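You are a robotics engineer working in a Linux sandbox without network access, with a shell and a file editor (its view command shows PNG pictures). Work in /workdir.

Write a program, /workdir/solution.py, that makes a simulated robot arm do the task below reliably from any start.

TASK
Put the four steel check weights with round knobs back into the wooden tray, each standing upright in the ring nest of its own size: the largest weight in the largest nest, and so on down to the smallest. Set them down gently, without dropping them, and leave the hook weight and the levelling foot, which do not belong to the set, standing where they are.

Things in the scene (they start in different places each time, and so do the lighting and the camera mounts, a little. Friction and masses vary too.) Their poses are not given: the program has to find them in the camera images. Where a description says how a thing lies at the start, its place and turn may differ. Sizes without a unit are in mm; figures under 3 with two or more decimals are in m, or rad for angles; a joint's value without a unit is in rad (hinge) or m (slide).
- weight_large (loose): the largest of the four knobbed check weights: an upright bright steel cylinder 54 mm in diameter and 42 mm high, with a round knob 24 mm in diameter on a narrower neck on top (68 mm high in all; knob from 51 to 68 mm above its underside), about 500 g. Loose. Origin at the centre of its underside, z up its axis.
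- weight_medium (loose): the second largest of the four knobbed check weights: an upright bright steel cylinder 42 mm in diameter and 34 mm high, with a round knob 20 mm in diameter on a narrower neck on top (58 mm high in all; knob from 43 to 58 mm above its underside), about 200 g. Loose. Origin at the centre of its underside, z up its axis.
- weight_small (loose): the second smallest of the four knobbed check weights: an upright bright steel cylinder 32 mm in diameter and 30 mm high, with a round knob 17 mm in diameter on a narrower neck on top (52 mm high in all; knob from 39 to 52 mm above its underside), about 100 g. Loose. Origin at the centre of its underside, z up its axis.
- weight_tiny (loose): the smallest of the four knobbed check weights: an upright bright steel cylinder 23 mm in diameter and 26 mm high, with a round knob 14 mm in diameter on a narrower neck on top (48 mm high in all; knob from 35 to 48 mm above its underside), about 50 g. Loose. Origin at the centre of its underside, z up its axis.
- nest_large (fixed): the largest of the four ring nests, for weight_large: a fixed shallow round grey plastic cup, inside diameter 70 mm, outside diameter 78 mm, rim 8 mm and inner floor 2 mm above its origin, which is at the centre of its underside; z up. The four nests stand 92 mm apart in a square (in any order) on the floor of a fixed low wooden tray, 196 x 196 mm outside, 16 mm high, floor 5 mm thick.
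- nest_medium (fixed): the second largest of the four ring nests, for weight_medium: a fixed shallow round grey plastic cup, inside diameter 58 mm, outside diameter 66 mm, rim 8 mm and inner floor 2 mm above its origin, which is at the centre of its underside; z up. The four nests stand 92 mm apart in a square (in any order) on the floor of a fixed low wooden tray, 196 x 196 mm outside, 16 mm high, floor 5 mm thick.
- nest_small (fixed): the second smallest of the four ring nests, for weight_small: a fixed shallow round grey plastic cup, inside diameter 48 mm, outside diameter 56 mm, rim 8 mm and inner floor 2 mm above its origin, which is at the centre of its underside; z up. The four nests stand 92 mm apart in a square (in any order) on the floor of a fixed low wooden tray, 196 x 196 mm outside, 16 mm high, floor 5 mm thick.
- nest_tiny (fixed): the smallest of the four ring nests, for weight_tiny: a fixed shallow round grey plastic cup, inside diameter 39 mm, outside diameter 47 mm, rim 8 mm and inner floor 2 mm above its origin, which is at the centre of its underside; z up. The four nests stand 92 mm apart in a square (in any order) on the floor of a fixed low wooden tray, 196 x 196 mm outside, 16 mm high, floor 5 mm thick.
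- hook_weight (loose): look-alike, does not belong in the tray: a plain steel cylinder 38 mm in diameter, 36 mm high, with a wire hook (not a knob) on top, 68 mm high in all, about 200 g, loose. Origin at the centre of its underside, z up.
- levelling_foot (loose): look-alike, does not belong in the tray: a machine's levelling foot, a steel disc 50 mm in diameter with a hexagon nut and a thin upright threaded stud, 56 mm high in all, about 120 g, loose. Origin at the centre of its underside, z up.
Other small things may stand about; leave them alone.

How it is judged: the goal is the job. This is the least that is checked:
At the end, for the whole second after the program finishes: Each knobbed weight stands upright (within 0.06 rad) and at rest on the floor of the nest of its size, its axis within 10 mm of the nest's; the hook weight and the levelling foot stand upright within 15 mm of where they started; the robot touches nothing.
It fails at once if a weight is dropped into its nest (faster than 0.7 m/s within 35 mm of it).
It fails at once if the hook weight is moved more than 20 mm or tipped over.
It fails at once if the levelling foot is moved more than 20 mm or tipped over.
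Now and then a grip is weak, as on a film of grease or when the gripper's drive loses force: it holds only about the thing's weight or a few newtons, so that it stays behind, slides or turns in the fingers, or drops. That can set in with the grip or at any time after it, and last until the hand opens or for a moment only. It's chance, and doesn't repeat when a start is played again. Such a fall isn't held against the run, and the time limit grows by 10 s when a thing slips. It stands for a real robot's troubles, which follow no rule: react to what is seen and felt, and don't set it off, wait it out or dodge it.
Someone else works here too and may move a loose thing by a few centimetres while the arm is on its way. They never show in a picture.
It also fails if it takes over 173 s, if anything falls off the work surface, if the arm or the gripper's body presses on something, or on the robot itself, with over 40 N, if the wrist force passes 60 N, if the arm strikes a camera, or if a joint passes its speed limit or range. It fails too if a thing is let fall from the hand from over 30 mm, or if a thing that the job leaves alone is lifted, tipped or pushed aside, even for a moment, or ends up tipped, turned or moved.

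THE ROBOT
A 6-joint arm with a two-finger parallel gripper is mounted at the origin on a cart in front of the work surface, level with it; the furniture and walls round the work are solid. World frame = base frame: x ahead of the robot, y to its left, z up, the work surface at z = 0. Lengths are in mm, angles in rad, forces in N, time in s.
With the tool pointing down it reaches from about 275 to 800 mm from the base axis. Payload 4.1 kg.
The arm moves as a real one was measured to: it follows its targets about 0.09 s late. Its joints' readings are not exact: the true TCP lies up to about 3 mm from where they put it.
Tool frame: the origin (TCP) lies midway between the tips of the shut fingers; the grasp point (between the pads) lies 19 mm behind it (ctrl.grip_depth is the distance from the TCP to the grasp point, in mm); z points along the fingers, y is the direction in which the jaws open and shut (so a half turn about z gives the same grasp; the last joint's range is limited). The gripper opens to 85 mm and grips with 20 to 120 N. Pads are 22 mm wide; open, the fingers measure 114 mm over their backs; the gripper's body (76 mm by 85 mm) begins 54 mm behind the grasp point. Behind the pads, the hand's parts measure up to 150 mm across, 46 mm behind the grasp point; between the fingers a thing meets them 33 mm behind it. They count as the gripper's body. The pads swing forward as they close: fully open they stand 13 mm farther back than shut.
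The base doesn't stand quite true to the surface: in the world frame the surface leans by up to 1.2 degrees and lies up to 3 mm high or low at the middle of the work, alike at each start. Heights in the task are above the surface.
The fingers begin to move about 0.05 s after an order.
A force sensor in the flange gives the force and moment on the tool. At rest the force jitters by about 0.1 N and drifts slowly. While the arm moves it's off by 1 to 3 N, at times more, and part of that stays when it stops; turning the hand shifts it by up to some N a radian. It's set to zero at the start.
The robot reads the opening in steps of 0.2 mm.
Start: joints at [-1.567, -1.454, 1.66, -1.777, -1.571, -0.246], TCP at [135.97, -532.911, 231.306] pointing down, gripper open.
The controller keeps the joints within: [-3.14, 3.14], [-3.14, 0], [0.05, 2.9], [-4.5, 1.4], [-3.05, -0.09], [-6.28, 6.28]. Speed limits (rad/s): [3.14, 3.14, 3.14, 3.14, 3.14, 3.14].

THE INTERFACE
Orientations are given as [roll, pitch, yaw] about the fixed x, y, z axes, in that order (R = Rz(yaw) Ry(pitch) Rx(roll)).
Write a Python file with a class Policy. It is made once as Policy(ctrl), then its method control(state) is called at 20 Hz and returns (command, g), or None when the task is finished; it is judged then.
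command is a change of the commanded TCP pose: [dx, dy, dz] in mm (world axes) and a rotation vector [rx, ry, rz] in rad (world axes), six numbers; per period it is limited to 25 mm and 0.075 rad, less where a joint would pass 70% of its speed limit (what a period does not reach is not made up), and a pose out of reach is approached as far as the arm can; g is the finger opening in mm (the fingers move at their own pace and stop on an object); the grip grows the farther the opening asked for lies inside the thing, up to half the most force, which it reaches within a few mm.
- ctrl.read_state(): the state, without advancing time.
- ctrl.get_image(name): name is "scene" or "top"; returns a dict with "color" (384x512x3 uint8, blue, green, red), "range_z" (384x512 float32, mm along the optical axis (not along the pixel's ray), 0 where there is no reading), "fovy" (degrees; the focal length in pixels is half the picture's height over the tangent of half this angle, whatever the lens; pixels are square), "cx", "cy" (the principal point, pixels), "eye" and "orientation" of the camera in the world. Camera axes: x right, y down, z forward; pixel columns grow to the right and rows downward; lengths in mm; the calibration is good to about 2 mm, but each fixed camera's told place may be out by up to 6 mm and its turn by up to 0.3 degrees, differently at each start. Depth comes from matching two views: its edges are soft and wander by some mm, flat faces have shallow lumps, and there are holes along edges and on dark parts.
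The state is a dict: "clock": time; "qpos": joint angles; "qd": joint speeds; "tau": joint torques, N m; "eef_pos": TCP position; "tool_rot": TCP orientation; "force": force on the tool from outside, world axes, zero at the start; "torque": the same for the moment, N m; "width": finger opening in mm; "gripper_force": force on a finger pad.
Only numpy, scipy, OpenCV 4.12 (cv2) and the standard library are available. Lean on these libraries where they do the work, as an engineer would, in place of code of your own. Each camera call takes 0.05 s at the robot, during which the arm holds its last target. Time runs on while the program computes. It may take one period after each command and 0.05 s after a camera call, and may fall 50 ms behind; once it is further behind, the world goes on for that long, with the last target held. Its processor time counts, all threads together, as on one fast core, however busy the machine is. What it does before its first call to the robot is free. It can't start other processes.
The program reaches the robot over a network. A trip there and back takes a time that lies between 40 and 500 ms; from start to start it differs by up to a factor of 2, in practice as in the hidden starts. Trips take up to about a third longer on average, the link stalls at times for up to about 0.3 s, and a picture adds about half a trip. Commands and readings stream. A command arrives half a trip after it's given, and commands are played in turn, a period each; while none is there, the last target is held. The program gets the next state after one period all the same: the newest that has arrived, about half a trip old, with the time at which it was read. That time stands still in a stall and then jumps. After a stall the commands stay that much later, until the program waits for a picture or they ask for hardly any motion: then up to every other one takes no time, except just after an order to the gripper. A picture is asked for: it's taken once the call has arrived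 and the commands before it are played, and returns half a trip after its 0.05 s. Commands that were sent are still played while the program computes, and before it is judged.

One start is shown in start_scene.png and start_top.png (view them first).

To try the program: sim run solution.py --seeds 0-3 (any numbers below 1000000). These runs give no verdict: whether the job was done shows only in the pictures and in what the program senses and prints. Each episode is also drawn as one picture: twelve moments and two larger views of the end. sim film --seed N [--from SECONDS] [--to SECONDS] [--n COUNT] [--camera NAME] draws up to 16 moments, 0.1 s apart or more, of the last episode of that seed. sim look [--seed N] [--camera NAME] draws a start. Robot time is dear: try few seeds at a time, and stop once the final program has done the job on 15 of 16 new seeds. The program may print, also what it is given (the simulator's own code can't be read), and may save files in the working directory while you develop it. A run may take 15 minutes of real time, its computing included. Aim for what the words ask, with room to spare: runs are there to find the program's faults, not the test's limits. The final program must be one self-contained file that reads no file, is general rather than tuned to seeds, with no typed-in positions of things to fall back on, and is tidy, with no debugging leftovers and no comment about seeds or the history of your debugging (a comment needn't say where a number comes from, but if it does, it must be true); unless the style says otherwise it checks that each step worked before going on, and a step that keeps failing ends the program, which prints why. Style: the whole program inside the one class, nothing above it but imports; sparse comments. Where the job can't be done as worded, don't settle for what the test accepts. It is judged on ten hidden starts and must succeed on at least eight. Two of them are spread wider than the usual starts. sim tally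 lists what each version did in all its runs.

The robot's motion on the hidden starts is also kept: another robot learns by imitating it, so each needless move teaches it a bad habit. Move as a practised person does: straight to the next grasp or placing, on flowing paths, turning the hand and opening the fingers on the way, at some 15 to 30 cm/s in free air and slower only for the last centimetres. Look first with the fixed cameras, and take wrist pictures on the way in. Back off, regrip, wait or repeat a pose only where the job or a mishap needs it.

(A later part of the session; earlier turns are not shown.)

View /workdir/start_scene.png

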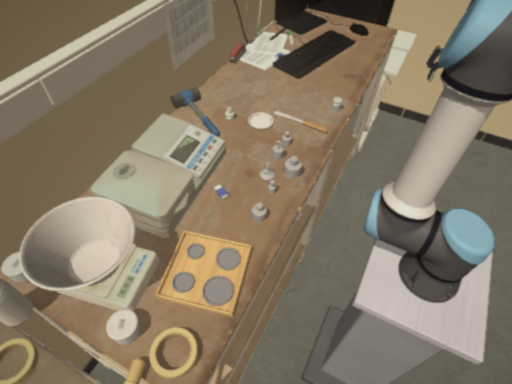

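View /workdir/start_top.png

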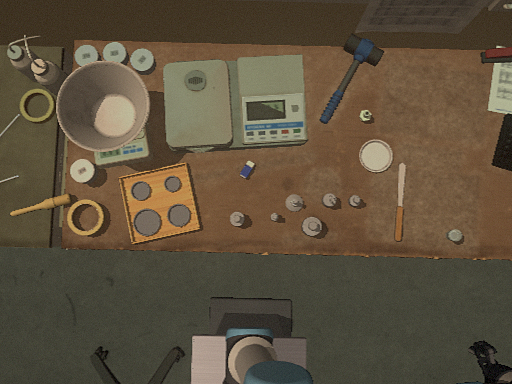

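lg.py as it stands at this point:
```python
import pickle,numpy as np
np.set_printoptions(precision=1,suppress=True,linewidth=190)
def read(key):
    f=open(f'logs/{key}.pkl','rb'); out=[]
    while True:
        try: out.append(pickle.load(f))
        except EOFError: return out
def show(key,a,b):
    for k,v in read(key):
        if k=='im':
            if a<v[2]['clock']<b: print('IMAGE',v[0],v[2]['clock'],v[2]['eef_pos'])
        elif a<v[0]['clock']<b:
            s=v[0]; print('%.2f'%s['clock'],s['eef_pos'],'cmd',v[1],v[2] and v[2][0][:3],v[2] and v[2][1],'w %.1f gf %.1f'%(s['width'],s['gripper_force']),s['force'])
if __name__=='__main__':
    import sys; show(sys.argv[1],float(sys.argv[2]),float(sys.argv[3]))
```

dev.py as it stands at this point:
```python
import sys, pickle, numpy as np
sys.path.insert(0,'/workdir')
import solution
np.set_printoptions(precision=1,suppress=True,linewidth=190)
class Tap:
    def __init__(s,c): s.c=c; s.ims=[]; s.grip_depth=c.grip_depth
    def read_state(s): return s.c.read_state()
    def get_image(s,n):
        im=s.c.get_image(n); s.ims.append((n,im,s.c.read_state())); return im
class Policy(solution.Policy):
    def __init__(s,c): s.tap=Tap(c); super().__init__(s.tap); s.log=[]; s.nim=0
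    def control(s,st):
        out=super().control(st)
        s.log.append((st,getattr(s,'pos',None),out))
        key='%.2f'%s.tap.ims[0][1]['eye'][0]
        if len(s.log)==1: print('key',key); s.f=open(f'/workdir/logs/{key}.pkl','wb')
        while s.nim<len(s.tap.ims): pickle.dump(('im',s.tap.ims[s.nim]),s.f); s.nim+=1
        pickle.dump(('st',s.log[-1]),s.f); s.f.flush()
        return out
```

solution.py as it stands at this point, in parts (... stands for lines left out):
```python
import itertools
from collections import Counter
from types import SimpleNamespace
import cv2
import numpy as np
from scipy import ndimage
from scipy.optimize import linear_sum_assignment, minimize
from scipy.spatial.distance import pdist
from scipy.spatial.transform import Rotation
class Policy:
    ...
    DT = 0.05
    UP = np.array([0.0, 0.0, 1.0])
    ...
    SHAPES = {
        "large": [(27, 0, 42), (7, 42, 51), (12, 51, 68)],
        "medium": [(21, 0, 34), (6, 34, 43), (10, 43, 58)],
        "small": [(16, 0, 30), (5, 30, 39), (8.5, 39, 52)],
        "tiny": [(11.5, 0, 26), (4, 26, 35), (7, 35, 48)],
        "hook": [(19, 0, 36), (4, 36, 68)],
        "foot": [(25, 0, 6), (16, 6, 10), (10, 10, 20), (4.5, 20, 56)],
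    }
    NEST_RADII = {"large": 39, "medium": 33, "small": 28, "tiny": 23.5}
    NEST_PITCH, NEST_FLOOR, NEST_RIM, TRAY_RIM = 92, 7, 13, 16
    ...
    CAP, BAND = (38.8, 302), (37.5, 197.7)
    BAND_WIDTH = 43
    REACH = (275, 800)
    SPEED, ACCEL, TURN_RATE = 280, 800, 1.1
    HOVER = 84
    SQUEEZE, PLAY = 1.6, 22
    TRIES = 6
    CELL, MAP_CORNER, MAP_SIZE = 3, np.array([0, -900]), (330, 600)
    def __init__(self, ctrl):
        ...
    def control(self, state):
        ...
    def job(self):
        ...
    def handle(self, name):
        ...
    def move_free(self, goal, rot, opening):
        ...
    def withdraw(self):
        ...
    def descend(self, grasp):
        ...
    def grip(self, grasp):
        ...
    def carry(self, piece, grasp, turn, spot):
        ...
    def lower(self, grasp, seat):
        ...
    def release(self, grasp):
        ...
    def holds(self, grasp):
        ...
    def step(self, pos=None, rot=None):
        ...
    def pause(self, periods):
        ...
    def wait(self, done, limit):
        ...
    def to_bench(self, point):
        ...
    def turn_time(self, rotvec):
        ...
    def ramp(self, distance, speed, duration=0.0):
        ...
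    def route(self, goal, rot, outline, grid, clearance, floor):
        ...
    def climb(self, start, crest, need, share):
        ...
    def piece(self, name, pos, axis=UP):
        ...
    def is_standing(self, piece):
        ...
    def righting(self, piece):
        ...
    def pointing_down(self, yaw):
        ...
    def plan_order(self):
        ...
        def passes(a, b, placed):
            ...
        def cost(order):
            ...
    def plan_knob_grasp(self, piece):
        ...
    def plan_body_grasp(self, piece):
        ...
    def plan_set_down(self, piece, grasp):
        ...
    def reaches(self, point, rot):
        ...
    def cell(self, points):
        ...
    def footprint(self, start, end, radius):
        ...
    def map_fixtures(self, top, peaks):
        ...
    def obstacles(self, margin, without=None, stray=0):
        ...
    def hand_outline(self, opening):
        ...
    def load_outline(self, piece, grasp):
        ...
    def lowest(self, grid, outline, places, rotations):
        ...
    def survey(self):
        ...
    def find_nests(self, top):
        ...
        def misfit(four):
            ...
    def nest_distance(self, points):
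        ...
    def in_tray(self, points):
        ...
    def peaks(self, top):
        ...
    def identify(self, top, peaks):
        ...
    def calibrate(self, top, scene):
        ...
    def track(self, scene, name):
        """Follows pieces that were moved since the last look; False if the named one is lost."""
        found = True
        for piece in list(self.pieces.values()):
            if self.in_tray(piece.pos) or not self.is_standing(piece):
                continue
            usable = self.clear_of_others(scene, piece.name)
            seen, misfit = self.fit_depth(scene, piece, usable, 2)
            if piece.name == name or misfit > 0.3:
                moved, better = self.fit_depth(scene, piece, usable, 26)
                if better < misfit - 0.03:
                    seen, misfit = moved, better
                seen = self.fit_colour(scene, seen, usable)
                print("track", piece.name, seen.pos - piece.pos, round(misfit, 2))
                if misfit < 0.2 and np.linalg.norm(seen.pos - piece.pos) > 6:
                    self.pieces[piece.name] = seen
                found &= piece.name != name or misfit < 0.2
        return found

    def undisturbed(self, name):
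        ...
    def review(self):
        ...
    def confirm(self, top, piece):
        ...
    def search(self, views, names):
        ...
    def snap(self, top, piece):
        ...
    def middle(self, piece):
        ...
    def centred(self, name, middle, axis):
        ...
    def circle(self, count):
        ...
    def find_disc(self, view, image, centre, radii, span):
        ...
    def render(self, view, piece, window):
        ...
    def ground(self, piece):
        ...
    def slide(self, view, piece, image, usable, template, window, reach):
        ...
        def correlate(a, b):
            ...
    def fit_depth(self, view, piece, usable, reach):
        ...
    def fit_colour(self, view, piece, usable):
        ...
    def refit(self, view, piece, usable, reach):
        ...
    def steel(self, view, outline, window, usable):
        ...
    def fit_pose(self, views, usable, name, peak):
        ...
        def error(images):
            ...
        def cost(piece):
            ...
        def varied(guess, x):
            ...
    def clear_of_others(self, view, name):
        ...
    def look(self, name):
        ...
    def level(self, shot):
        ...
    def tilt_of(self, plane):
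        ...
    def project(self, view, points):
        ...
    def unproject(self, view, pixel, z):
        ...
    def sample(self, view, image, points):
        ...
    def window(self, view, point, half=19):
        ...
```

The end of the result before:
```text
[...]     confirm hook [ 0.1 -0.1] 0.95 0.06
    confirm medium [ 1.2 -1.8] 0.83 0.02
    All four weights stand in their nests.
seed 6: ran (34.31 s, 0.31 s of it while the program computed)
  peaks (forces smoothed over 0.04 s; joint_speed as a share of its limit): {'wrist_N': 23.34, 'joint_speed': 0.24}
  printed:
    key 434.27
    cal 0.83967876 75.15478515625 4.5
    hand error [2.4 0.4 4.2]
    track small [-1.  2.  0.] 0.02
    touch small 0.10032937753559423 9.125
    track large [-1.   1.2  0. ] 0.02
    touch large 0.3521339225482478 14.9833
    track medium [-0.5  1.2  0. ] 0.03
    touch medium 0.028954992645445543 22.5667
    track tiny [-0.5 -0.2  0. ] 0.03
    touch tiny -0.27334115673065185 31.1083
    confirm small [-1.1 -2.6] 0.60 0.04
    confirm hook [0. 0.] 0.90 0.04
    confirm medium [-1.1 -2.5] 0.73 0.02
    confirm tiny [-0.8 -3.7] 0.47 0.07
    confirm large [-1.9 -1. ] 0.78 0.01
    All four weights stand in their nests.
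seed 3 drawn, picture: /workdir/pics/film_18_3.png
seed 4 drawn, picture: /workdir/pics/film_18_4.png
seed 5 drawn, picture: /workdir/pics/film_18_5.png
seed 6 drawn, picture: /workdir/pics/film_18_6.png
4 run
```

```bash
cd /workdir; cat > an8.py <<'E'
from lg import *
import solution, cv2, glob
from scipy import ndimage
class C:
    def __init__(s,ims): s.ims=ims
    def get_image(s,n): return s.ims[n]
class P2(solution.Policy):
    sig=2
    def steel(self, view, outline, window, usable):
        share=super().steel(view,outline,window,usable)
        if share is None: return None
        light=np.exp(view.bright/100)-20+np.float32(5)
        light=light*2/(1+view.grey/250)
        inner,outer=(cv2.GaussianBlur(light*m,(0,0),self.sig)/(cv2.GaussianBlur(m,(0,0),self.sig)+1e-6) for m in (np.float32(share>.85),np.float32(share<.15)))
        return share*(outer+1)/(share*(outer+1)+(1-share)*(inner+1))
class P3(P2): sig=1.2
for cls in (solution.Policy,P2,P3):
  E=[];E0=[]
  for f in sorted(glob.glob('logs/*.pkl')):
    key=f[5:-4]; L=read(key); ims=[v for k,v in L if k=='im']
    ct=C(dict(top=ims[0][1],scene=ims[1][1])); p=cls(ct); p.state=L[2][1][0]; p.survey(); S0=p.look('scene')
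    E0+=[(p.refit(S0,q,p.clear_of_others(S0,q.name),2)[0].pos-q.pos)[:2] for q in p.pieces.values()]
    for n,im,s in ims[2:]:
        if n=='top': continue
        ct.ims[n]=im; V=p.look(n); pos=p.to_bench(s['eef_pos']); pc=min(p.pieces.values(),key=lambda q:np.linalg.norm((q.pos-pos)[:2]))
        e=(p.refit(V,pc,p.clear_of_others(V,pc.name),26)[0].pos-pc.pos)[:2]
        if np.linalg.norm(e)<10: E.append(e)
        del p.pieces[pc.name]
  for X in (E0,E): X=np.array(X); print(cls.__name__,len(X),X.mean(0),X.std(0),abs(X).max(0))
E
OMP_NUM_THREADS=1 python3 an8.py
```

```text
Policy 41 [-0.  -0.1] [0.6 0.9] [1.6 2.2]
Policy 26 [-0.4  1.1] [0.9 1.5] [2.7 5.2]
P2 41 [-0.  -0.1] [0.6 1. ] [1.6 3.5]
P2 26 [-0.2  0.7] [0.8 1.4] [2.4 4.9]
P3 41 [ 0.  -0.2] [0.6 0.9] [1.6 2.9]
P3 26 [-0.1  0.5] [0.7 1.3] [2.1 4.9]
```

```bash
cd /workdir; sed -i 's/np.linalg.norm(seen.pos - piece.pos) > 6:/np.linalg.norm(seen.pos - piece.pos) > 9:/' solution.py; cat > inj.py <<'E'
import sys, json, numpy as np
sys.path.insert(0,'/workdir')
import dev
from scipy.spatial.transform import Rotation as R
class Policy(dev.Policy):
    def survey(s):
        super().survey(); s.faults=json.load(open('/workdir/faults.json'))['%.2f'%s.tap.ims[0][1]['eye'][0]]; s.fake=False; s.dz=0
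    def holds(s,g): return (not s.fake) and super().holds(g)
    def lower(s,grasp,seat):
        if s.dz is not 0: seat=seat+s.dz; s.dz=0
        return (yield from super().lower(grasp,seat))
    def carry(s,piece,grasp,turn,spot):
        f=s.faults.pop(piece.name,None) if s.is_standing(piece) else None
        if f: print('INJECT',piece.name,f,s.state['clock'])
        if not f: return (yield from super().carry(piece,grasp,turn,spot))
        if f[0]=='rim':
            s.dz=np.r_[f[1],f[2],0.]
            return (yield from super().carry(piece,grasp,turn,spot+s.dz))
        if f[0]=='behind':
            s.opening=grasp.size+3; yield from s.pause(3)
            for i,c in enumerate(super().carry(piece,grasp,turn,spot)):
                yield c
                if i==f[1]: s.fake=True
            s.fake=False; return False
        a=np.radians(f[1]); t=R.from_rotvec(np.radians(f[2])*np.array([-np.sin(a),np.cos(a),0]))
        r=s.SHAPES[piece.name][0][0]
        at=piece.pos if f[0]=='tip' else np.mean(list(s.nests.values()),0)+[f[3],f[4],11]
        at=at+[0,0,r*np.sin(np.radians(f[2]))+3]
        yield from super().carry(piece,grasp,t,at)
        seat=at+t.apply(grasp.point-piece.pos); p0=s.pos
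        for u in s.ramp(16,30)[1:]: yield s.step(p0+u*(seat-p0))
        yield from s.pause(4); s.opening=grasp.opening+10; yield from s.pause(15)
        return False
E
cat > faults.json <<'E'
{"449.77":{"small":["tip",90,55],"tiny":["rim",0,-11],"large":["behind",10]},
 "449.48":{"tiny":["tip",20,50],"large":["rim",10,3]},
 "451.62":{"large":["tip",-90,62],"medium":["behind",8]}}
E
sim run inj.py --seeds 0,1,4 2>&1 | grep -v -E "track|confirm (hook|foot)"
```

```text
seed 0: stopped at 47.48 s: the program stopped with an error, or used up its computing time (47.48 s, 0.72 s of it while the program computed)
  peaks (forces smoothed over 0.04 s; joint_speed as a share of its limit): {'wrist_N': 55.66, 'joint_speed': 0.35}
  printed:
    /workdir/inj.py:10: SyntaxWarning: "is not" with 'int' literal. Did you mean "!="?
      if s.dz is not 0: seat=seat+s.dz; s.dz=0
    Traceback (most recent call last):
      File "/workdir/dev.py", line 13, in control
        out=super().control(st)
      File "/workdir/solution.py", line 55, in control
        return next(self.steps, None)
      File "/workdir/solution.py", line 77, in job
        self.review()
        ~~~~~~~~~~~^^
      File "/workdir/solution.py", line 568, in review
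        self.search((top, self.look("scene")), missing)
        ~~~~~~~~~~~^^^^^^^^^^^^^^^^^^^^^^^^^^^^^^^^^^^^
      File "/workdir/solution.py", line 591, in search
        fits = [[self.fit_pose(views, usable, name, peak) for peak in peaks] for name in names]
                 ~~~~~~~~~~~~~^^^^^^^^^^^^^^^^^^^^^^^^^^^
      File "/workdir/solution.py", line 745, in fit_pose
        return best, error([(0, 0)] * len(views)) - cost(best)
                     ~~~~~^^^^^^^^^^^^^^^^^^^^^^^
      File "/workdir/solution.py", line 730, in error
        return sum((np.log1p(((height - seen) / 8) ** 2) * use).sum() + 4 * ((outline - steel) ** 2 * wood).sum()
      File "/workdir/solution.py", line 730, in <genexpr>
        return sum((np.log1p(((height - seen) / 8) ** 2) * use).sum() + 4 * ((outline - steel) ** 2 * wood).sum()
                                                                            ^^^^^^^^^^^^^^^^^^^^^^^^^^^^^^^^^^^
    AttributeError: 'int' object has no attribute 'sum'
    key 449.77
    cal 0.9050109 79.73538208007812 3.0
    hand error [-2.5  0.2  3.2]
    INJECT small ['tip', 90, 55] 4.675
    The small weight slipped from the fingers.
    undisturbed [-9.3  5.5  0. ] 0.26839745
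    confirm tiny [ 0.1 -0.1] 0.80 0.03
    confirm large [-0.1 -0. ] 0.86 0.01
    confirm medium [0. 0.] 0.84 0.02
    search small [421.1 -42.6  15.7] [ 3.7  9.3 -0. ] 0.03 1
    INJECT large ['behind', 10] 14.5583
    The large weight slipped from the fingers.
    undisturbed [-0.9 -0.4  0. ] 0.039715342
    touch large -1.4003485451147313 21.5583
    touch small 4.557557137159593 29.7083
    confirm tiny [-0.1  0. ] 0.80 0.03
    confirm large [ 1.9 -1.7] 0.83 0.02
    confirm medium [0. 0.] 0.83 0.01
    confirm small [-0.2 -2.9] 0.85 0.04
    touch small -0.6769427898987672 39.0167
    INJECT tiny ['rim', 0, -11] 42.4417
    The tiny weight did not touch down where expected.
    touch tiny 5.394063577811856 45.1333
    confirm large [ 0.1 -0.1] 0.83 0.01
    confirm medium [0. 0.] 0.84 0.02
    confirm small [ 2.4 -2.5] 0.74 0.02
seed 1: ran (21.3 s, 1.09 s of it while the program computed)
  peaks (forces smoothed over 0.04 s; joint_speed as a share of its limit): {'wrist_N': 15.07, 'joint_speed': 0.37}
  printed:
    /workdir/inj.py:10: SyntaxWarning: "is not" with 'int' literal. Did you mean "!="?
      if s.dz is not 0: seat=seat+s.dz; s.dz=0
    key 449.48
    cal 0.8983358 95.34591674804688 -3.5
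    hand error [-0.5  3.5 -3.8]
    touch small -2.3908150486000963 9.5333
    INJECT tiny ['tip', 20, 50] 12.975
    The tiny weight slipped from the fingers.
    undisturbed [-7.8  0.9  0. ] 1.09075
    confirm small [-0.1 -1.1] 0.63 0.05
    confirm medium [-0.  -0.1] 0.83 0.02
    confirm large [ 0.  -0.1] 0.88 0.01
    search tiny [449.9 -29.6  11. ] [8.8 4.7 0.5] 0.11 1
    Stopped: no room for the fingers beside the fallen tiny weight
seed 4: ran (65.57 s, 1.61 s of it while the program computed)
  peaks (forces smoothed over 0.04 s; joint_speed as a share of its limit): {'wrist_N': 24.79, 'joint_speed': 0.35}
  printed:
    /workdir/inj.py:10: SyntaxWarning: "is not" with 'int' literal. Did you mean "!="?
      if s.dz is not 0: seat=seat+s.dz; s.dz=0
    key 451.62
    cal 0.92078525 71.16970825195312 0.5
    hand error [-3.1  2.1  0.5]
    touch tiny -0.30304482674045374 9.25
    INJECT medium ['behind', 8] 12.3333
    The medium weight slipped from the fingers.
    undisturbed [-4.5  2.2 -0. ] 0.016464747
    confirm medium [-2.1 -1. ] 0.91 0.01
    confirm small [0. 0.] 0.92 0.03
    confirm large [ 0.1 -0. ] 0.93 0.02
    confirm tiny [ 1.  -4.6] 0.59 0.06
    touch small 0.046142624011864086 21.65
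    touch medium 0.2215367616814703 27.0833
    INJECT large ['tip', -90, 62] 30.1167
    The large weight slipped from the fingers.
    undisturbed [ -4.9 -23.2   0. ] 0.30378664
    confirm medium [-0.5 -1.8] 0.72 0.03
    confirm small [ 1.2 -3.7] 0.73 0.01
    confirm tiny [-0.2  0. ] 0.60 0.08
    search large [525.8 -47.5  27.4] [  0.1 -10.   -0.8] 0.01 1
    The large weight slipped from the fingers.
    undisturbed [-2.7 -0.7  0. ] 0.016040888
    confirm medium [-0.1 -0.1] 0.72 0.02
    confirm small [0.1 0.2] 0.72 0.03
    confirm tiny [0.2 0. ] 0.60 0.03
    search large [524.2 -49.   25.3] [  0.1 -10.   -0.2] 0.01 1
    touch large 3.354722070306785 51.8583
    confirm medium [0. 0.] 0.72 0.02
    confirm small [0. 0.] 0.72 0.04
    confirm tiny [-0.2 -0.1] 0.61 0.07
    confirm large [-0.4 -1.3] 0.94 0.02
    The large weight slipped from the fingers.
    undisturbed [-4.1  2.4 -0. ] 0.03321535
    touch large 0.12229156228411853 62.425
    confirm medium [0.1 0.1] 0.72 0.01
    confirm small [-0.1 -0.1] 0.73 0.02
    confirm tiny [0.2 0.1] 0.61 0.03
    confirm large [ 0.4 -5.1] 0.76 0.01
    All four weights stand in their nests.
seed 0 drawn, picture: /workdir/pics/film_21_0.png
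seed 1 drawn, picture: /workdir/pics/film_21_1.png
seed 4 drawn, picture: /workdir/pics/film_21_4.png
3 run
```

```bash
cd /workdir; python3 lg.py 449.77 44.0 45.3; echo;  python3 lg.py 449.77 28.6 29.8; echo; python3 - <<'E'
from lg import *
L=[v for k,v in read('451.62') if k=='st']
pg=None
for i,v in enumerate(L):
    g=v[2] and v[2][1]
    if g!=pg and v[0]['clock']>33: print(round(v[0]['clock'],2),g)
    pg=g
E
```

View /workdir/pics/film_21_4.png

```text
44.04 [568.4 122.9  71.7] cmd [556.8 159.5  73.8] [-0.8  2.3 -0.2] 12.4 w 12.8 gf 20.2 [-1.2  2.3 -0.4]
44.08 [567.4 125.3  71.7] cmd [556.5 160.3  72.4] [-0.3  0.8 -1.4] 12.4 w 12.8 gf 20.2 [-0.9  0.6 -0.9]
44.13 [566.2 128.8  71.6] cmd [556.5 160.4  69. ] [-0.1  0.1 -3.4] 12.4 w 12.8 gf 20.2 [ 0.7 -2.  -1.2]
44.18 [563.7 136.1  71.6] cmd [556.5 160.4  63.5] [-0.1 -0.  -5.5] 12.4 w 12.8 gf 20.2 [ 0.5  0.2 -0.5]
44.24 [560.4 145.2  71.6] cmd [556.5 160.4  56.8] [-0.1 -0.  -6.7] 12.4 w 12.8 gf 20.2 [ 0.2  0.6 -0.5]
44.29 [558.3 151.3  71.6] cmd [556.5 160.4  52.5] [-0.1 -0.  -4.2] 12.4 w 12.8 gf 20.2 [-0.7  1.7 -0.9]
44.34 [556.8 155.4  71.5] cmd [556.5 160.4  48.5] [-0.1 -0.  -4. ] 12.4 w 12.8 gf 20.2 [-1.8  1.  -1.2]
44.39 [556.  157.8  71. ] cmd [556.5 160.4  45.7] [-0.  -0.  -2.8] 12.4 w 12.8 gf 20.2 [-1.   0.4 -0.3]
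44.43 [555.8 158.7  69.6] cmd [556.5 160.4  43.7] [-0. -0. -2.] 12.4 w 12.8 gf 20.3 [-0.5  1.1  0. ]
44.48 [555.7 159.   66.3] cmd [556.5 160.4  42.3] [-0.  -0.  -1.4] 12.4 w 12.8 gf 20.3 [ 0.   0.8 -0. ]
44.53 [555.6 159.1  61.2] cmd [556.5 160.4  41.4] [-0. -0. -1.] 12.4 w 12.8 gf 20.2 [0.2 1.  0.7]
44.59 [555.3 159.   54.6] cmd [556.5 160.4  40.7] [-0.  -0.  -0.7] 12.4 w 12.8 gf 20.2 [ 0.5 -0.2  0. ]
44.64 [555.1 159.   49.9] cmd [556.5 160.4  40.2] [-0.  -0.  -0.5] 12.4 w 12.8 gf 20.2 [-0.1 -0.4 -0.9]
44.69 [555.  158.9  46.2] cmd [556.5 160.4  39.9] [-0.  -0.  -0.3] 12.4 w 12.8 gf 20.2 [-0.5  0.7 -1.2]
44.73 [555.  158.9  44.2] cmd [556.5 160.4  39.6] [-0.  -0.  -0.2] 12.4 w 12.8 gf 20.2 [-0.2  0.2 -1.6]
44.79 [555.1 159.   41.5] cmd [556.5 160.4  39.6] [0. 0. 0.] 36.0 w 12.8 gf 21.6 [-1.8  2.8 18.4]
44.84 [555.9 159.3  41.2] cmd [556.5 160.4  39.6] [0. 0. 0.] 36.0 w 12.9 gf 22.3 [-4.8  3.8 27.4]
44.88 [556.2 159.4  40.9] cmd [556.5 160.4  39.6] [0. 0. 0.] 36.0 w 12.9 gf 22.5 [-3.7  3.9 28.3]
44.94 [556.6 159.5  40.7] cmd [556.5 160.4  39.6] [0. 0. 0.] 36.0 w 12.9 gf 23.1 [-6.2  4.8 36.8]
44.99 [556.7 159.6  40.5] cmd [556.5 160.4  39.6] [0. 0. 0.] 36.0 w 12.9 gf 23.1 [-4.7  4.8 36.1]
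45.04 [556.9 159.6  40.4] cmd [556.5 160.4  39.6] [0. 0. 0.] 36.0 w 12.9 gf 23.3 [-5.7  5.2 39.2]
45.08 [556.6 159.5  40. ] cmd [556.5 160.4  39.6] [0. 0. 0.] 36.0 w 15.3 gf 1.5 [0.1 0.3 1.9]
45.13 [556.1 159.3  39. ] cmd [556.5 160.4  39.8] [0.  0.  0.1] 36.0 w 22.4 gf 3.9 [-1.  -0.1  8.2]
45.18 [555.6 159.1  38.3] cmd [556.5 160.4  40.9] [0.  0.  1.2] 36.0 w 29.9 gf 1.4 [0.  0.2 2.5]
45.23 [555.1 159.   37.6] cmd [556.5 160.4  44. ] [0. 0. 3.] 36.0 w 35.5 gf 0.0 [-0.6 -0.2 -0.5]
45.28 [555.  158.9  37.4] cmd [556.5 160.4  49.2] [0.1 0.  5.2] 36.0 w 36.0 gf 0.0 [-0.1  0.2 -0.4]

28.71 [ 520.3 -221.8   91.6] cmd [ 521.  -220.6   22.5] [-0.  -0.  -2.8] 30.4 w 30.9 gf 26.6 [ 2.7 -2.   4.2]
28.77 [ 520.3 -222.1   84.2] cmd [ 521.  -220.6   20.5] [-0. -0. -2.] 30.4 w 30.9 gf 26.6 [ 2.  -3.   4.2]
28.81 [ 520.2 -222.1   77.3] cmd [ 521.  -220.6   19.2] [-0.  -0.  -1.4] 30.4 w 30.9 gf 26.6 [ 2.  -2.4  3.5]
28.86 [ 520.1 -222.1   68. ] cmd [ 521.  -220.6   18.2] [-0. -0. -1.] 30.4 w 30.9 gf 26.6 [ 1.8 -3.   3.6]
28.91 [ 519.9 -222.1   58.2] cmd [ 521.  -220.6   17.5] [-0.  -0.  -0.7] 30.4 w 30.9 gf 26.6 [ 2.2 -2.6  3.2]
28.96 [ 519.7 -222.1   48.4] cmd [ 521.  -220.6   17.1] [-0.  -0.  -0.5] 30.4 w 30.9 gf 26.6 [ 2.1 -2.1  3.2]
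29.02 [ 519.4 -222.    37.8] cmd [ 521.  -220.6   16.7] [-0.  -0.  -0.3] 30.4 w 30.9 gf 26.6 [ 2.8 -1.9  1.7]
29.07 [ 519.2 -221.9   31.4] cmd [ 521.  -220.6   16.5] [-0.  -0.  -0.2] 30.4 w 30.9 gf 26.6 [ 2.7 -2.8  2.5]
29.11 [ 519.2 -222.    27.6] cmd [ 521.  -220.6   16.2] [-0.  -0.  -0.2] 30.4 w 30.9 gf 26.6 [ 2.1 -3.1  2.6]
29.17 [ 519.2 -222.    23.7] cmd [ 521.  -220.6   16. ] [-0.  -0.  -0.2] 30.4 w 30.9 gf 26.6 [ 2.6 -3.3  2.3]
29.21 [ 519.1 -222.1   21.7] cmd [ 521.  -220.6   15.7] [-0.  -0.  -0.2] 30.4 w 30.9 gf 26.6 [ 2.1 -3.1  2.3]
29.27 [ 519.2 -222.    19.8] cmd [ 521.  -220.6   15.7] [0. 0. 0.] 54.0 w 30.9 gf 28.0 [-2.2 -2.5 24.7]
29.31 [ 519.6 -222.1   19.6] cmd [ 521.  -220.6   15.7] [0. 0. 0.] 54.0 w 30.9 gf 28.4 [-3.1 -1.1 33.8]
29.36 [ 519.9 -222.3   19.4] cmd [ 521.  -220.6   15.7] [0. 0. 0.] 54.0 w 30.9 gf 28.9 [-4.5 -0.4 42.4]
29.42 [ 520.1 -222.3   19.3] cmd [ 521.  -220.6   15.7] [0. 0. 0.] 54.0 w 30.9 gf 29.3 [-5.4  0.2 48.9]
29.47 [ 520.3 -222.4   19.3] cmd [ 521.  -220.6   15.7] [0. 0. 0.] 54.0 w 30.9 gf 29.5 [-6.2  0.8 52.7]
29.51 [ 520.3 -222.4   19.2] cmd [ 521.  -220.6   15.7] [0. 0. 0.] 54.0 w 30.9 gf 29.7 [-6.9  1.  55. ]
29.56 [ 520.5 -222.6   19.1] cmd [ 521.  -220.6   15.7] [0. 0. 0.] 54.0 w 30.9 gf 29.6 [-4.6  0.  52.2]
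29.61 [ 520.5 -222.6   18.9] cmd [ 521.  -220.6   15.7] [0. 0. 0.] 54.0 w 30.9 gf 29.9 [-6.8  0.7 57.4]
29.66 [ 520.6 -222.6   18.9] cmd [ 521.  -220.6   15.7] [0. 0. 0.] 54.0 w 30.9 gf 30.1 [-7.5  0.6 60.2]
29.71 [ 519.7 -222.6   17.1] cmd [ 521.  -220.6   15.9] [0.  0.  0.1] 54.0 w 36.9 gf 0.0 [ 2.2 -2.4  2.7]
29.77 [ 519.2 -222.3   16. ] cmd [ 521.  -220.6   17.1] [0.  0.  1.2] 54.0 w 45.4 gf 0.0 [ 2.4 -2.1  3.6]

33.36 56.0
34.12 46.0
36.88 76.0
40.69 52.4
41.99 76.0
47.27 52.4
51.61 76.0
54.02 46.0
56.26 22.4
57.36 46.0
59.02 22.4
62.17 46.0
63.92 None
```

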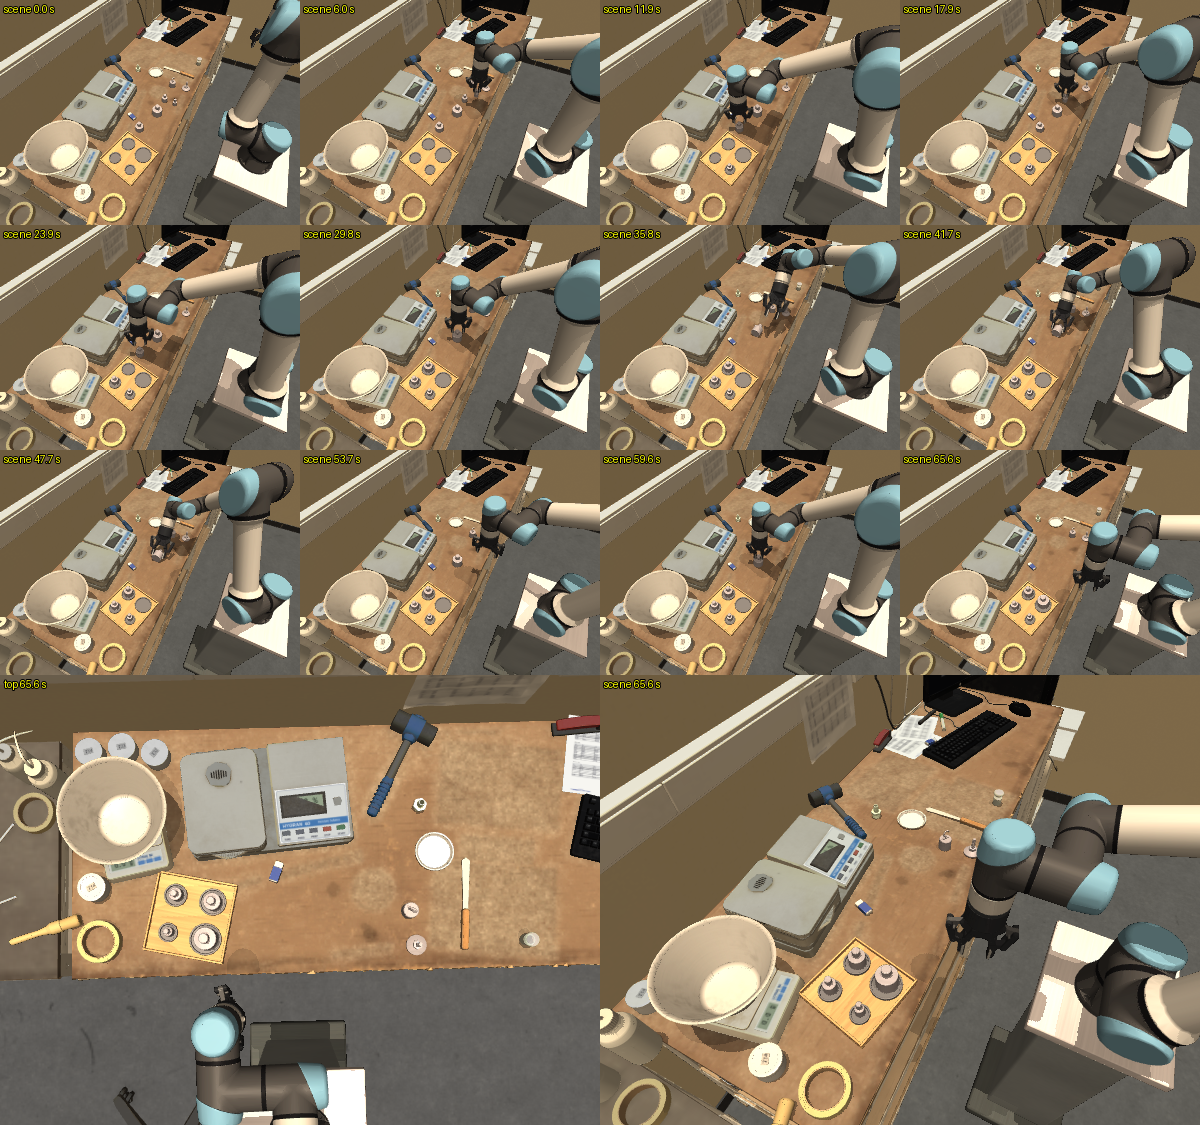

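```bash
cd /workdir; python3 lg.py 451.62 40.9 42.2; echo;  python3 lg.py 451.62 56.4 57.5;echo;  python3 lg.py 451.62 59.2 60.3
```

```text
40.94 [532.1 -67.4  20.1] cmd [525.9 -63.4  17. ] [0. 0. 0.] 52.4 w 76.0 gf 0.0 [ 0.6  0.6 -1.4]
40.98 [532.  -67.4  18.7] cmd [525.9 -63.4  17. ] [0. 0. 0.] 52.4 w 76.0 gf 0.0 [ 0.5  0.6 -0.5]
41.03 [532.  -67.4  18.1] cmd [525.9 -63.4  17. ] [0. 0. 0.] 52.4 w 71.4 gf 0.0 [ 0.   0.5 -0.8]
41.09 [532.1 -67.5  18. ] cmd [525.9 -63.4  17. ] [0. 0. 0.] 52.4 w 63.2 gf 0.0 [-0.1  0.6 -0.7]
41.14 [532.2 -67.5  18.1] cmd [525.9 -63.4  17. ] [0. 0. 0.] 52.4 w 55.9 gf 1.5 [4.8 0.9 0.4]
41.18 [532.2 -67.5  18.2] cmd [525.9 -63.4  17.1] [0.  0.  0.1] 52.4 w 53.0 gf 32.9 [0.4 1.1 2.7]
41.23 [532.3 -67.5  18.2] cmd [525.9 -63.4  18.3] [0.  0.  1.2] 52.4 w 53.0 gf 34.8 [0.1 0.5 1.7]
41.29 [532.3 -67.5  18.2] cmd [525.9 -63.4  21.2] [0.  0.  2.9] 52.4 w 53.0 gf 34.8 [0.1 0.3 1.9]
41.34 [532.3 -67.5  18.2] cmd [525.9 -63.4  26.2] [0.1 0.  5. ] 52.4 w 53.0 gf 34.8 [0.2 0.6 1.6]
41.39 [532.3 -67.5  18.2] cmd [525.9 -63.4  32.9] [0.1 0.  6.7] 52.4 w 53.0 gf 34.8 [0.1 0.3 1.6]
41.44 [532.3 -67.5  18.2] cmd [525.9 -63.4  40.7] [0.1 0.1 7.8] 52.4 w 53.0 gf 34.8 [0.2 0.4 1.5]
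41.48 [532.3 -67.5  18.2] cmd [525.9 -63.4  48.4] [0.1 0.1 7.8] 52.4 w 53.0 gf 34.8 [0.3 0.3 1.5]
41.54 [532.2 -67.4  18.3] cmd [525.9 -63.4  55.2] [0.1 0.  6.7] 52.4 w 53.0 gf 34.8 [ 1.   0.6 -2.8]
41.58 [532.  -67.4  18.7] cmd [525.9 -63.4  60.1] [0.1 0.  5. ] 52.4 w 53.0 gf 34.7 [ 0.   0.4 -5. ]
41.64 [531.9 -67.3  20.8] cmd [525.9 -63.4  63. ] [0.  0.  2.9] 52.4 w 53.0 gf 33.0 [ 0.   0.7 -4.9]
41.69 [531.9 -67.2  24.6] cmd [525.9 -63.4  64.2] [0.  0.  1.2] 52.4 w 52.9 gf 29.1 [-0.2  1.  -5.1]
41.73 [532.  -67.2  29.2] cmd [525.9 -63.4  64.3] [-0.   0.   0.1] 52.4 w 52.9 gf 22.7 [ 0.2  1.3 -3.1]
41.78 [532.2 -67.2  36.1] cmd [525.9 -63.4  64.3] [-0.  0.  0.] 52.4 w 52.5 gf 3.8 [ 0.3  0.1 -0.4]
41.83 [532.5 -67.3  43.7] cmd [525.8 -63.4  64.3] [-0.  0.  0.] 52.4 w 52.4 gf 0.0 [ 0.4  0.9 -1. ]
41.88 [532.7 -67.3  50.9] cmd [525.8 -63.3  64.3] [-0.  0.  0.] 52.4 w 52.4 gf 0.0 [-0.1 -0.1  0.1]
41.94 [532.9 -67.3  57.9] cmd [525.8 -63.3  64.3] [-0.  0.  0.] 52.4 w 52.4 gf 0.0 [-0.2  0.2 -0.1]
41.99 [533.  -67.3  62. ] cmd [525.8 -63.3  64.3] [0. 0. 0.] 76.0 w 52.4 gf 0.0 [-0.4  0.6  0.6]
42.04 [533.  -67.3  64.3] cmd [525.8 -63.3  64.3] [0. 0. 0.] 76.0 w 52.4 gf 0.0 [-0.3 -0.1 -0.3]
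42.09 [533.  -67.3  65.2] cmd [525.8 -63.3  64.3] [0. 0. 0.] 76.0 w 52.4 gf 0.0 [-0.4  0.1 -0.5]
42.14 [532.9 -67.2  65.4] cmd [525.8 -63.3  64.3] [0. 0. 0.] 76.0 w 52.4 gf 0.0 [-0.2  0.6 -0.4]
42.18 [532.8 -67.1  65.5] cmd [525.8 -63.3  64.3] [0. 0. 0.] 76.0 w 52.4 gf 0.0 [-0.2  0.4 -0.9]

56.46 [517.  -43.4  50. ] cmd [510.5 -39.6  48.5] [0. 0. 0.] 22.4 w 46.1 gf 0.0 [ 1.4  0.4 -0.7]
56.51 [517.  -43.4  49.6] cmd [510.5 -39.6  48.5] [0. 0. 0.] 22.4 w 40.1 gf 0.0 [ 0.9  0.1 -0.5]
56.56 [517.1 -43.4  49.6] cmd [510.5 -39.6  48.5] [0. 0. 0.] 22.4 w 32.8 gf 0.0 [ 1.   0.2 -0.2]
56.61 [517.3 -43.4  49.7] cmd [510.5 -39.6  48.5] [0. 0. 0.] 22.4 w 25.3 gf 1.2 [5.8 1.3 2. ]
56.66 [517.3 -43.5  49.9] cmd [510.5 -39.6  48.7] [0.  0.  0.2] 22.4 w 23.0 gf 24.6 [0.3 0.4 3.5]
56.69 [517.3 -43.5  49.8] cmd [510.5 -39.6  49.9] [0.  0.  1.3] 22.4 w 23.0 gf 25.0 [0.6 0.3 2.9]
56.76 [517.3 -43.5  49.9] cmd [510.5 -39.6  53.1] [0.  0.  3.2] 22.4 w 23.0 gf 25.0 [0.7 0.2 2.7]
56.81 [517.3 -43.5  49.8] cmd [510.5 -39.6  58.4] [0.1 0.  5.3] 22.4 w 23.0 gf 25.0 [0.8 0.  2.7]
56.86 [517.3 -43.5  49.9] cmd [510.5 -39.6  65.3] [0.1 0.  6.9] 22.4 w 23.0 gf 25.0 [ 1. -0.  2.]
56.90 [517.3 -43.5  49.9] cmd [510.5 -39.6  72.7] [0.1 0.  7.5] 22.4 w 23.0 gf 24.8 [ 2.3 -0.5 -1.4]
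56.96 [517.  -43.4  50.6] cmd [510.5 -39.6  79.6] [0.1 0.  6.9] 22.4 w 23.0 gf 24.6 [ 1.4  0.5 -4.1]
57.00 [516.9 -43.3  52.2] cmd [510.5 -39.6  84.9] [0.1 0.  5.3] 22.4 w 23.0 gf 24.0 [ 1.2  0.5 -3.8]
57.05 [516.9 -43.2  55.9] cmd [510.5 -39.5  88.1] [0.  0.1 3.2] 22.4 w 23.0 gf 22.2 [ 0.8 -0.3 -3.6]
57.11 [517.1 -43.2  62.5] cmd [510.3 -38.6  89.3] [-0.1  0.9  1.3] 22.4 w 22.8 gf 17.2 [ 0.6  0.3 -2.8]
57.15 [517.2 -43.3  68.2] cmd [509.9 -36.3  89.5] [-0.4  2.4  0.1] 22.4 w 22.6 gf 10.7 [-1.5  0.1 -1. ]
57.21 [517.5 -43.3  76.5] cmd [509.6 -34.9  89.6] [-0.2  1.4  0.1] 22.4 w 22.4 gf 0.0 [ 0.3 -0.3  0.4]
57.25 [517.8 -43.3  81.7] cmd [509.5 -34.2  89.6] [-0.1  0.7  0. ] 22.4 w 22.4 gf 0.0 [0.8 0.3 0.9]
57.31 [517.9 -43.2  87. ] cmd [509.5 -33.9  89.7] [-0.   0.2  0. ] 22.4 w 22.4 gf 0.0 [ 0.5 -0.3  1. ]
57.36 [517.9 -42.5  89.5] cmd [509.5 -33.9  89.7] [0. 0. 0.] 46.0 w 22.4 gf 0.0 [ 0.8 -0.9  0.5]
57.41 [517.6 -41.1  90.4] cmd [509.5 -33.9  89.7] [0. 0. 0.] 46.0 w 22.4 gf 0.0 [ 1.  -0.2 -0.7]
57.46 [517.2 -39.5  90.7] cmd [509.5 -33.9  89.7] [0. 0. 0.] 46.0 w 22.4 gf 0.0 [ 0.6  0.3 -1. ]

59.23 [512.9 -41.   50. ] cmd [506.4 -37.2  48.5] [0. 0. 0.] 22.4 w 46.1 gf 0.0 [ 0.6  1.1 -0. ]
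59.27 [513.  -41.   49.7] cmd [506.4 -37.2  48.5] [0. 0. 0.] 22.4 w 41.3 gf 0.0 [1.  1.  0.5]
59.33 [513.1 -41.   49.6] cmd [506.4 -37.2  48.5] [0. 0. 0.] 22.4 w 32.8 gf 0.0 [0.7 0.7 0.7]
59.37 [513.3 -41.   49.8] cmd [506.4 -37.2  48.5] [0. 0. 0.] 22.4 w 26.5 gf 0.1 [0.5 0.1 1.4]
59.42 [513.2 -41.1  49.9] cmd [506.4 -37.2  48.7] [0.  0.  0.2] 22.4 w 23.0 gf 24.0 [-0.5  0.8  4.9]
59.48 [513.2 -41.1  49.9] cmd [506.4 -37.2  49.9] [0.  0.  1.3] 22.4 w 23.0 gf 25.0 [0.  0.5 4. ]
59.52 [513.2 -41.1  49.9] cmd [506.4 -37.2  53.1] [0.  0.  3.2] 22.4 w 23.0 gf 25.0 [0.2 0.5 3.7]
59.58 [513.2 -41.1  49.9] cmd [506.4 -37.2  58.4] [0.1 0.  5.3] 22.4 w 23.0 gf 25.0 [0.1 0.5 3.7]
59.62 [513.2 -41.1  49.9] cmd [506.4 -37.2  65.3] [0.1 0.  6.9] 22.4 w 23.0 gf 25.0 [0.4 0.6 3.6]
59.67 [513.2 -41.1  50. ] cmd [506.4 -37.2  72.7] [0.1 0.  7.5] 22.4 w 23.0 gf 24.7 [ 1.9  0.1 -2.3]
59.73 [512.8 -40.9  50.4] cmd [506.4 -37.2  79.6] [0.1 0.  6.9] 22.4 w 23.0 gf 24.6 [ 0.5  0.5 -6.8]
59.77 [512.6 -40.8  52.4] cmd [506.4 -37.2  84.9] [0.1 0.  5.3] 22.4 w 23.0 gf 24.7 [ 0.9  0.3 -7.6]
59.83 [512.6 -40.7  56.5] cmd [506.4 -37.1  88.1] [0.  0.1 3.2] 22.4 w 23.0 gf 24.7 [ 0.1 -0.3 -7.4]
59.87 [512.7 -40.7  61.2] cmd [506.3 -36.2  89.3] [-0.1  0.9  1.3] 22.4 w 23.0 gf 24.7 [ 0.4 -0.1 -7.5]
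59.92 [512.9 -40.7  67.9] cmd [505.9 -33.9  89.5] [-0.4  2.3  0.1] 22.4 w 23.0 gf 24.7 [ 1.2 -0.  -6.3]
59.98 [513.2 -40.7  76.1] cmd [505.2 -29.6  89.5] [-0.7  4.3 -0. ] 22.4 w 23.0 gf 24.7 [ 0.7  0.  -5.3]
60.02 [513.4 -40.7  82.2] cmd [504.1 -23.1  89.5] [-1.1  6.5 -0. ] 22.4 w 23.0 gf 24.7 [ 0.8  0.  -4.5]
60.08 [513.5 -40.6  86.6] cmd [502.7 -14.4  89.5] [-1.4  8.8 -0. ] 22.4 w 23.0 gf 24.7 [ 1.2  0.3 -4.1]
60.12 [513.5 -40.2  88.8] cmd [500.9  -3.5  89.5] [-1.8 10.8 -0. ] 22.4 w 23.0 gf 24.7 [ 0.7 -0.8 -5.2]
60.17 [513.3 -38.8  90. ] cmd [498.9   8.9  89.5] [-2.  12.4 -0.1] 22.4 w 23.0 gf 24.7 [ 0.9 -0.7 -5. ]
60.22 [512.7 -35.8  90.2] cmd [496.7  22.2  89.5] [-2.2 13.4 -0.1] 22.4 w 23.0 gf 24.7 [ 0.6 -1.3 -5.2]
60.27 [511.6 -29.8  90.2] cmd [494.5  35.8  89.5] [-2.2 13.6 -0.1] 22.4 w 23.0 gf 24.7 [ 1.  -1.6 -5.6]
```

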